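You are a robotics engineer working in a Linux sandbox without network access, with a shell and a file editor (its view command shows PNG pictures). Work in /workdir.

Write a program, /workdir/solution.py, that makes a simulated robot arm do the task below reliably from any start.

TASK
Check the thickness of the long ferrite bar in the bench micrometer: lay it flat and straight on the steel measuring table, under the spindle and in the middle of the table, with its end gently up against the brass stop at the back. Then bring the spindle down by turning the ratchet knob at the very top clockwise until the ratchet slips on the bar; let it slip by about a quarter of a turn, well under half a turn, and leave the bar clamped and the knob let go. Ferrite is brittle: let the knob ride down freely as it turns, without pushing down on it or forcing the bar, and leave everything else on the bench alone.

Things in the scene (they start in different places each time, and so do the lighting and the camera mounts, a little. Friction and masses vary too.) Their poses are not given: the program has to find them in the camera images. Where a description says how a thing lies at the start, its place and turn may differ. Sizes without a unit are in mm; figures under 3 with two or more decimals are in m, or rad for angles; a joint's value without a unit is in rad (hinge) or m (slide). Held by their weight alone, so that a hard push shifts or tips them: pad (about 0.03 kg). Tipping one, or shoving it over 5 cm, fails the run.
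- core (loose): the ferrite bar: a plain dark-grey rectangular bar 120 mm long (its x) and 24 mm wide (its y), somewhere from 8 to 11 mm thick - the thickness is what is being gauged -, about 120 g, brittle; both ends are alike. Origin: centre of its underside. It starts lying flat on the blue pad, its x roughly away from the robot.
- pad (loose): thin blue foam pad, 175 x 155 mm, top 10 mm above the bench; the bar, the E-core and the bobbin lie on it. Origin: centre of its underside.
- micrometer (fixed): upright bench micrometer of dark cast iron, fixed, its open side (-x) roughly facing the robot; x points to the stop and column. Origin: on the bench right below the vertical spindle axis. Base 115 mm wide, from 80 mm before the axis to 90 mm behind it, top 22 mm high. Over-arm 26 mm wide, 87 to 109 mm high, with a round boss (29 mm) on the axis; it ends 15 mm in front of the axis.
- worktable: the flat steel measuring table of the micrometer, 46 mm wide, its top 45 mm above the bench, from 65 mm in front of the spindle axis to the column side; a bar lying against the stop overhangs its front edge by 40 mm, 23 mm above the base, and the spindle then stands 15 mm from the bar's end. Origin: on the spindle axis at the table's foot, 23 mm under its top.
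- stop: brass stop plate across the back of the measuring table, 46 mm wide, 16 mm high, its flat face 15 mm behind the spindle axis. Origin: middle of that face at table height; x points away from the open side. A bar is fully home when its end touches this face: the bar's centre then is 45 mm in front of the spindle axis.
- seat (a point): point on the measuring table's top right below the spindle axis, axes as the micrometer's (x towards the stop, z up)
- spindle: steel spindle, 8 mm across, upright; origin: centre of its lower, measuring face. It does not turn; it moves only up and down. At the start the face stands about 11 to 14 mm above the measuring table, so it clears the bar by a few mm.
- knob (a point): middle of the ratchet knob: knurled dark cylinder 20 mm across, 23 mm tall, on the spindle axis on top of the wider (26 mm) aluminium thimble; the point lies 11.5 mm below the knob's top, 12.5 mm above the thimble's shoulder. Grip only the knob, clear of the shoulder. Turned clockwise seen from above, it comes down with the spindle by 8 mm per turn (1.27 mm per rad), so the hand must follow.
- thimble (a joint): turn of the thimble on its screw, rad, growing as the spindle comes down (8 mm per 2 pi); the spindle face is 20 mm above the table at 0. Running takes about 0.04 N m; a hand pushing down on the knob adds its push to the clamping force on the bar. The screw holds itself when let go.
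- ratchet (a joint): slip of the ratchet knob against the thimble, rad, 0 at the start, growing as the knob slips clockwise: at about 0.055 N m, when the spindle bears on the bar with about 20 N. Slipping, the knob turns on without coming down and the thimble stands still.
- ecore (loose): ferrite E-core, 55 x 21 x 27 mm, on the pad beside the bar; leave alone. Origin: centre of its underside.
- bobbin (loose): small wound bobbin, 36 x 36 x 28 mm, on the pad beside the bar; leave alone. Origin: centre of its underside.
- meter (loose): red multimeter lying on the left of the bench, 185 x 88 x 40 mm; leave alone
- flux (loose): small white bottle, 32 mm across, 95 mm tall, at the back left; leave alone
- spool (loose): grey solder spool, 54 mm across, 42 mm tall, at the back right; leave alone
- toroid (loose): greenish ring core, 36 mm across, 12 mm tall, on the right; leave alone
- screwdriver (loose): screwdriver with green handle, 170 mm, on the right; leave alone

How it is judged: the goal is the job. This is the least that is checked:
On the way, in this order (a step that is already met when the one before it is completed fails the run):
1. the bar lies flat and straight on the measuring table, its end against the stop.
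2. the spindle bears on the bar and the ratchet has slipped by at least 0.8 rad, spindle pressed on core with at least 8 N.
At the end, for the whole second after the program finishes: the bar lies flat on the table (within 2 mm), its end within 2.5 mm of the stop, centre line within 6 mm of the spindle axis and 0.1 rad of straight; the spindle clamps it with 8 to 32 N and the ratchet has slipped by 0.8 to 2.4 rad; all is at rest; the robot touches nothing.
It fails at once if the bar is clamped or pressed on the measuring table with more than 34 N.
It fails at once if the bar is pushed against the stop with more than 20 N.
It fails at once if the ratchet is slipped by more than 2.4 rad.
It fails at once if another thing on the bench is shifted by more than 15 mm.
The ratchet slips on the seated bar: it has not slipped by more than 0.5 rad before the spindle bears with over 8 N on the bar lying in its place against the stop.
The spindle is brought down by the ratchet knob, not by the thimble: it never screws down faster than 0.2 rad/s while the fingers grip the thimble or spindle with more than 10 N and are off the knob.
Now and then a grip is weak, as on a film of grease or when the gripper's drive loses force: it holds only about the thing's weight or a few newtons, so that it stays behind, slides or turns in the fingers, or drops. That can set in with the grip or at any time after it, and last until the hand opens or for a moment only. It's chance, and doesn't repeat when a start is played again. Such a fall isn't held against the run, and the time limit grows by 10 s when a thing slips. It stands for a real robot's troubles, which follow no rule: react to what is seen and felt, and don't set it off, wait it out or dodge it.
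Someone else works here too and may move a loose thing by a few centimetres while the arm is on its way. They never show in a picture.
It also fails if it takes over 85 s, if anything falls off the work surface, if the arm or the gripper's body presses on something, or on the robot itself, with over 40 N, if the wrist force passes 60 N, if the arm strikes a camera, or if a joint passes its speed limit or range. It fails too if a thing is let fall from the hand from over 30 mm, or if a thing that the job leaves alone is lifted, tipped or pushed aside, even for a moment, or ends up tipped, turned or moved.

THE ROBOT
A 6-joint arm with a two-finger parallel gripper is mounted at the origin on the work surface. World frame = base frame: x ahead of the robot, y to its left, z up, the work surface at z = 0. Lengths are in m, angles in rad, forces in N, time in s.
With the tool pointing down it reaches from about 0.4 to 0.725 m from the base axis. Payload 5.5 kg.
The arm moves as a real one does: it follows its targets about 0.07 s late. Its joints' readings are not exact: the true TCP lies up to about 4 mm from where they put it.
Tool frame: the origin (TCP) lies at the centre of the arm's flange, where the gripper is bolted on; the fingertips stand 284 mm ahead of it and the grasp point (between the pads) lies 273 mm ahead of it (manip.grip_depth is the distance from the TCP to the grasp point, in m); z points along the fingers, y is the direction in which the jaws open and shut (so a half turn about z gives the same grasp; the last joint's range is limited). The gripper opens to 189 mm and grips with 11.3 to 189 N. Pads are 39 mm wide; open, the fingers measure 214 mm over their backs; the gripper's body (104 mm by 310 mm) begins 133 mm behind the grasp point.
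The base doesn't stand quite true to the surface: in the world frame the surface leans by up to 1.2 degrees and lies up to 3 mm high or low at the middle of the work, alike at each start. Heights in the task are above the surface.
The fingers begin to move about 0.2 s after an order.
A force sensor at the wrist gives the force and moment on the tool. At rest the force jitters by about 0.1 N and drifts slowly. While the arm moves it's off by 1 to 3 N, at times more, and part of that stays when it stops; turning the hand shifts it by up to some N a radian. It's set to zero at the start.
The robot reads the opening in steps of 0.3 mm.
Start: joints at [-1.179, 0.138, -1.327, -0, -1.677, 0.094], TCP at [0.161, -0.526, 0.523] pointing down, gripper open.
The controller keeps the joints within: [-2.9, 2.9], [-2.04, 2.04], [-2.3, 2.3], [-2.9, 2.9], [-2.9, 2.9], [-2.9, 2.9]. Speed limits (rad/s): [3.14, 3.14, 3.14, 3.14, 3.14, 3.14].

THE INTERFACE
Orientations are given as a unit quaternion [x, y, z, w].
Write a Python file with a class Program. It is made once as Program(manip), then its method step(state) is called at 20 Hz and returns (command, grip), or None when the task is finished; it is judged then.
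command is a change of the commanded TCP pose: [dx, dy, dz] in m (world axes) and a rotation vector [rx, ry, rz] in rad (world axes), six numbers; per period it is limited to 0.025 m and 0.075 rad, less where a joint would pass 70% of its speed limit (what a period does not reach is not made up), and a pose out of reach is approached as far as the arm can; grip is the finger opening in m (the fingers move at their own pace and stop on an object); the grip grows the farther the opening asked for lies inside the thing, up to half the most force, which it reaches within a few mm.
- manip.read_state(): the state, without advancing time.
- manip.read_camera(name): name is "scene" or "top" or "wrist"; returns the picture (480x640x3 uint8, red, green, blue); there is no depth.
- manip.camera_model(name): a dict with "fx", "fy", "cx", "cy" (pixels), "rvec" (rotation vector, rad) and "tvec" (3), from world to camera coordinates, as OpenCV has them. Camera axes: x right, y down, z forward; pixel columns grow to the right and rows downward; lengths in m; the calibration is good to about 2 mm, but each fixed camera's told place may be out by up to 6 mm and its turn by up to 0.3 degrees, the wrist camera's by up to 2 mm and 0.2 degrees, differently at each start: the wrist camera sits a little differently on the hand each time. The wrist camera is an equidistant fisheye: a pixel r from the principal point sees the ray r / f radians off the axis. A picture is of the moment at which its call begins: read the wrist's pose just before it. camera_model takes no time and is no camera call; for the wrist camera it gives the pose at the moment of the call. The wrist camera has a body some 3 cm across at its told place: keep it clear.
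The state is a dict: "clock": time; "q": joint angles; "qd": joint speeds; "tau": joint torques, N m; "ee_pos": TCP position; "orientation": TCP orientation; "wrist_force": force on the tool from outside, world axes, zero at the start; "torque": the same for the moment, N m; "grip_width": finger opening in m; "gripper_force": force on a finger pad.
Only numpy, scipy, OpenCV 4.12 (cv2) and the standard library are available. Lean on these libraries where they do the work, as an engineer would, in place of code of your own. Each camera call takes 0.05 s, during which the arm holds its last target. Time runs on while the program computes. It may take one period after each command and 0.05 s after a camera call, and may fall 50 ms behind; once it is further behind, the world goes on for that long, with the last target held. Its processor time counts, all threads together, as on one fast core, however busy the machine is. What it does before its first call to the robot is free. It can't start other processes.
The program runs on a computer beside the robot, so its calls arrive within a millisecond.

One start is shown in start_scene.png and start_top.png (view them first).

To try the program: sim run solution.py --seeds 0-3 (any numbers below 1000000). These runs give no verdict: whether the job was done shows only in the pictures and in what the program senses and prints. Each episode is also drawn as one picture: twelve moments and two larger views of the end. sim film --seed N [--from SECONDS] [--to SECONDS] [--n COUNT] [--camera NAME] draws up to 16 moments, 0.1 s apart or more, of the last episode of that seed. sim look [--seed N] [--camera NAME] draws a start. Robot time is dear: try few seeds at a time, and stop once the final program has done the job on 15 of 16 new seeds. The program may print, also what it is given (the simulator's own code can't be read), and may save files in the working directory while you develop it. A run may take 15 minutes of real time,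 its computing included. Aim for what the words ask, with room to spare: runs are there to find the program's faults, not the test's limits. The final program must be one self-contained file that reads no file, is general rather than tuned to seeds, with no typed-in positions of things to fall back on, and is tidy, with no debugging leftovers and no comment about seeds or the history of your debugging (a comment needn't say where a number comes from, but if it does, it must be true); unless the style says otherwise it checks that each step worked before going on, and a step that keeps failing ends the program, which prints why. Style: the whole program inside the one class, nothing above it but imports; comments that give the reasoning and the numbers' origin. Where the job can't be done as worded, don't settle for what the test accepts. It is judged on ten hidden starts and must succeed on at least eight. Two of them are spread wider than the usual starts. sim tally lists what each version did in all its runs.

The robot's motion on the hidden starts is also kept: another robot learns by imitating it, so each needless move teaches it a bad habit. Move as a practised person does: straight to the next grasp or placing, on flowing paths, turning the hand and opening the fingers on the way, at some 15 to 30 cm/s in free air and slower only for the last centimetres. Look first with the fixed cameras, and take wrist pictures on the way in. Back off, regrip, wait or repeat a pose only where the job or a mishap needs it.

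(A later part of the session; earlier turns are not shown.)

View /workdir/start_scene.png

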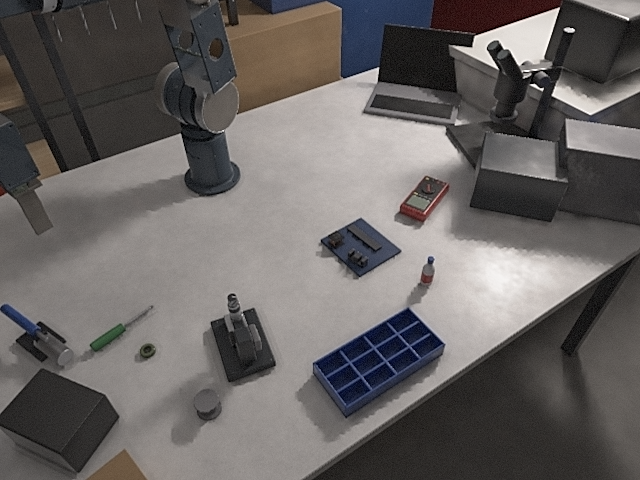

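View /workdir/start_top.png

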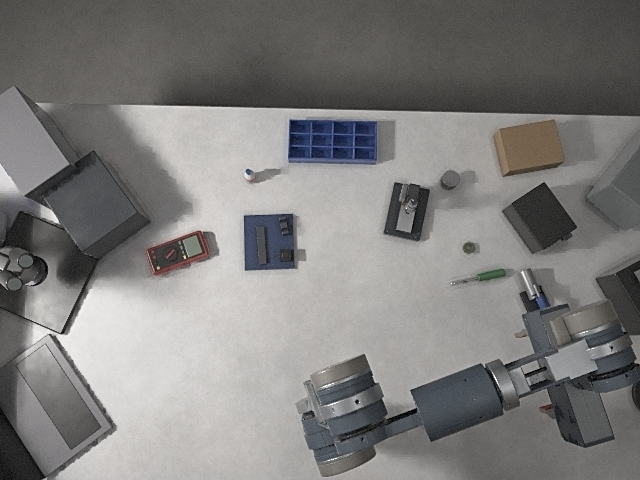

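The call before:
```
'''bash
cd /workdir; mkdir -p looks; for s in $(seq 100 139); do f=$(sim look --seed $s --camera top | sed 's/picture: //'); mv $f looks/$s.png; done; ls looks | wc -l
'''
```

View /workdir/v.png

```text
40
```

```text
looks/100.png 0.20 [0.778 0.435 0.581] r 0.574 0.659 yaw -0.24 0.37 knob in bar frame [0.    0.327] bar in mic [ 0.187 -0.268] bar on pad [0.014 0.016] -0.02
looks/101.png 0.17 [0.837 0.708 0.668] r 0.705 0.735 yaw 0.04 -0.0 knob in bar frame [-0.017 -0.571] bar in mic [0.04  0.569] bar on pad [-0.005  0.042] 0.03
looks/102.png 0.16 [0.819 0.474 0.605] r 0.567 0.55 yaw -0.1 0.18 knob in bar frame [0.039 0.303] bar in mic [ 0.046 -0.302] bar on pad [-0.015  0.021] -0.07
looks/103.png 0.16 [0.816 0.689 0.71 ] r 0.6 0.515 yaw 0.18 0.26 knob in bar frame [-0.045 -0.333] bar in mic [0.019 0.336] bar on pad [-0.015  0.041] 0.08
looks/104.png 0.17 [0.814 0.743 0.702] r 0.669 0.624 yaw -0.24 -0.31 knob in bar frame [-0.134  0.473] bar in mic [ 0.1   -0.482] bar on pad [0.016 0.021] -0.07
looks/105.png 0.20 [0.877 0.695 0.687] r 0.64 0.643 yaw -0.03 -0.11 knob in bar frame [-0.049  0.306] bar in mic [ 0.024 -0.309] bar on pad [0.015 0.048] -0.22
looks/106.png 0.19 [0.769 0.679 0.634] r 0.708 0.52 yaw 0.04 -0.31 knob in bar frame [ 0.27  -0.314] bar in mic [-0.145  0.387] bar on pad [-0.012  0.025] -0.07
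looks/107.png 0.19 [0.809 0.65  0.734] r 0.64 0.65 yaw 0.11 -0.21 knob in bar frame [-0.077  0.287] bar in mic [-0.017 -0.297] bar on pad [0.004 0.037] -0.32
looks/108.png 0.20 [0.81  0.73  0.652] r 0.526 0.666 yaw -0.17 -0.01 knob in bar frame [-0.158  0.227] bar in mic [ 0.192 -0.199] bar on pad [0.013 0.021] -0.12
looks/109.png 0.18 [0.851 0.652 0.705] r 0.526 0.56 yaw -0.1 0.45 knob in bar frame [-0.144 -0.372] bar in mic [-0.071  0.392] bar on pad [-0.008  0.033] 0.13
looks/110.png 0.20 [0.86  0.71  0.709] r 0.577 0.698 yaw -0.03 0.08 knob in bar frame [-0.101 -0.434] bar in mic [0.054 0.443] bar on pad [-0.003  0.039] -0.17
looks/111.png 0.21 [0.834 0.716 0.698] r 0.669 0.554 yaw 0.11 0.22 knob in bar frame [0.217 0.312] bar in mic [-0.182 -0.334] bar on pad [-0.008  0.036] -0.17
looks/112.png 0.19 [0.832 0.677 0.71 ] r 0.645 0.601 yaw -0.31 -0.21 knob in bar frame [-0.039  0.285] bar in mic [ 0.067 -0.28 ] bar on pad [0.015 0.018] 0.03
looks/113.png 0.18 [0.787 0.556 0.588] r 0.514 0.536 yaw 0.04 -0.4 knob in bar frame [-0.2    0.339] bar in mic [ 0.036 -0.392] bar on pad [-0.003  0.034] -0.02
looks/114.png 0.17 [0.83  0.7   0.616] r 0.623 0.636 yaw 0.11 -0.06 knob in bar frame [-0.002 -0.359] bar in mic [0.064 0.354] bar on pad [0.006 0.044] -0.17
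looks/115.png 0.21 [0.79  0.694 0.71 ] r 0.621 0.711 yaw 0.18 0.33 knob in bar frame [-0.161 -0.36 ] bar in mic [0.106 0.38 ] bar on pad [-0.009  0.031] 0.08
looks/116.png 0.18 [0.634 0.458 0.557] r 0.611 0.54 yaw 0.25 0.21 knob in bar frame [0.065 0.323] bar in mic [-0.078 -0.32 ] bar on pad [0.01  0.054] 0.03
looks/117.png 0.21 [0.869 0.695 0.693] r 0.612 0.541 yaw -0.1 -0.21 knob in bar frame [0.007 0.249] bar in mic [-0.034 -0.247] bar on pad [-0.006  0.052] 0.03
looks/118.png 0.21 [0.861 0.676 0.679] r 0.606 0.556 yaw -0.17 0.48 knob in bar frame [-0.122 -0.293] bar in mic [-0.08   0.307] bar on pad [0.01  0.031] -0.12
looks/119.png 0.23 [0.835 0.716 0.622] r 0.638 0.561 yaw -0.24 -0.7 knob in bar frame [-0.099  0.278] bar in mic [-0.035 -0.293] bar on pad [0.005 0.026] 0.03
looks/120.png 0.20 [0.82  0.724 0.718] r 0.573 0.642 yaw 0.11 -0.26 knob in bar frame [-0.181  0.196] bar in mic [ 0.098 -0.248] bar on pad [-0.001  0.048] -0.02
looks/121.png 0.19 [0.891 0.492 0.561] r 0.575 0.459 yaw 0.04 -0.06 knob in bar frame [0.083 0.146] bar in mic [-0.098 -0.137] bar on pad [-0.012  0.039] -0.17
looks/122.png 0.20 [0.833 0.405 0.511] r 0.568 0.545 yaw -0.17 -0.4 knob in bar frame [-0.113  0.238] bar in mic [ 0.055 -0.257] bar on pad [-0.001  0.034] -0.02
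looks/123.png 0.17 [0.821 0.639 0.672] r 0.506 0.525 yaw -0.24 -0.19 knob in bar frame [ 0.046 -0.362] bar in mic [-0.063  0.359] bar on pad [-0.014  0.022] -0.02
looks/124.png 0.20 [0.882 0.645 0.652] r 0.526 0.619 yaw 0.11 0.7 knob in bar frame [-0.339 -0.218] bar in mic [0.161 0.37 ] bar on pad [-0.014  0.02 ] 0.38
looks/125.png 0.17 [0.613 0.504 0.568] r 0.588 0.662 yaw -0.17 0.34 knob in bar frame [0.001 0.415] bar in mic [ 0.201 -0.363] bar on pad [0.005 0.009] -0.12
looks/126.png 0.20 [0.819 0.714 0.691] r 0.561 0.619 yaw 0.25 0.4 knob in bar frame [0.075 0.441] bar in mic [-0.008 -0.447] bar on pad [0.012 0.045] 0.08
looks/127.png 0.19 [0.693 0.479 0.639] r 0.628 0.5 yaw 0.18 0.4 knob in bar frame [0.196 0.19 ] bar in mic [-0.15  -0.228] bar on pad [0.003 0.016] 0.08
looks/128.png 0.19 [0.833 0.728 0.771] r 0.539 0.708 yaw -0.03 0.52 knob in bar frame [-0.289 -0.257] bar in mic [0.113 0.37 ] bar on pad [0.001 0.04 ] 0.13
looks/129.png 0.19 [0.893 0.739 0.655] r 0.521 0.669 yaw 0.25 -0.46 knob in bar frame [ 0.016 -0.319] bar in mic [0.196 0.252] bar on pad [-0.004  0.036] -0.22
looks/130.png 0.18 [0.869 0.69  0.65 ] r 0.564 0.522 yaw -0.1 -0.16 knob in bar frame [ 0.057 -0.357] bar in mic [-0.035  0.36 ] bar on pad [-0.007  0.038] 0.08
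looks/131.png 0.20 [0.873 0.706 0.644] r 0.57 0.63 yaw -0.24 -0.22 knob in bar frame [-0.119  0.335] bar in mic [ 0.126 -0.333] bar on pad [0.01  0.049] -0.12
looks/132.png 0.19 [0.831 0.631 0.697] r 0.536 0.501 yaw 0.25 0.02 knob in bar frame [ 0.064 -0.388] bar in mic [0.027 0.393] bar on pad [-0.005  0.026] -0.37
looks/133.png 0.19 [0.809 0.673 0.655] r 0.609 0.543 yaw 0.04 -0.04 knob in bar frame [0.088 0.306] bar in mic [-0.112 -0.298] bar on pad [0.013 0.024] -0.22
looks/134.png 0.19 [0.789 0.701 0.63 ] r 0.524 0.661 yaw 0.18 -0.41 knob in bar frame [ 0.008 -0.282] bar in mic [0.15  0.239] bar on pad [-0.004  0.037] -0.17
looks/135.png 0.18 [0.654 0.563 0.628] r 0.693 0.522 yaw 0.25 -0.89 knob in bar frame [-0.265  0.444] bar in mic [-0.293 -0.426] bar on pad [0.016 0.037] -0.37
looks/136.png 0.19 [0.745 0.704 0.69 ] r 0.68 0.7 yaw -0.1 -0.23 knob in bar frame [-0.093  0.401] bar in mic [ 0.04 -0.41] bar on pad [-0.018  0.024] -0.27
looks/137.png 0.18 [0.772 0.709 0.711] r 0.626 0.683 yaw 0.04 -0.22 knob in bar frame [-0.125  0.4  ] bar in mic [ 0.018 -0.418] bar on pad [-0.001  0.041] 0.23
looks/138.png 0.18 [0.844 0.402 0.434] r 0.582 0.592 yaw 0.25 -0.36 knob in bar frame [-0.147  0.374] bar in mic [-0.094 -0.39 ] bar on pad [0.004 0.036] -0.12
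looks/139.png 0.18 [0.859 0.579 0.627] r 0.698 0.621 yaw -0.31 -0.01 knob in bar frame [0.086 0.381] bar in mic [ 0.03 -0.39] bar on pad [-0.009  0.027] -0.12
pics/look_2.png 0.20 [0.857 0.714 0.681] r 0.657 0.557 yaw -0.24 -1.09 knob in bar frame [-0.267  0.273] bar in mic [-0.029 -0.38 ] bar on pad [-0.014  0.022] -0.22
pics/look_3.png 0.20 [0.839 0.725 0.717] r 0.501 0.694 yaw 0.04 -0.6 knob in bar frame [-0.014 -0.332] bar in mic [0.21  0.258] bar on pad [-0.009  0.023] -0.22
pics/look_4.png 0.21 [0.857 0.6   0.608] r 0.674 0.668 yaw -0.31 -0.25 knob in bar frame [-0.111  0.485] bar in mic [ 0.139 -0.478] bar on pad [-0.014  0.03 ] -0.22
pics/look_5.png 0.20 [0.691 0.651 0.629] r 0.67 0.626 yaw -0.17 -0.32 knob in bar frame [ 0.273 -0.463] bar in mic [-0.2    0.498] bar on pad [0.012 0.034] 0.13
pics/look_6.png 0.19 [0.785 0.473 0.532] r 0.529 0.54 yaw -0.1 -0.32 knob in bar frame [-0.141  0.236] bar in mic [ 0.086 -0.261] bar on pad [-0.007  0.032] -0.22
pics/look_7.png 0.19 [0.842 0.726 0.707] r 0.545 0.642 yaw -0.24 0.69 knob in bar frame [-0.275 -0.217] bar in mic [-0.01   0.351] bar on pad [0.002 0.037] 0.23
```

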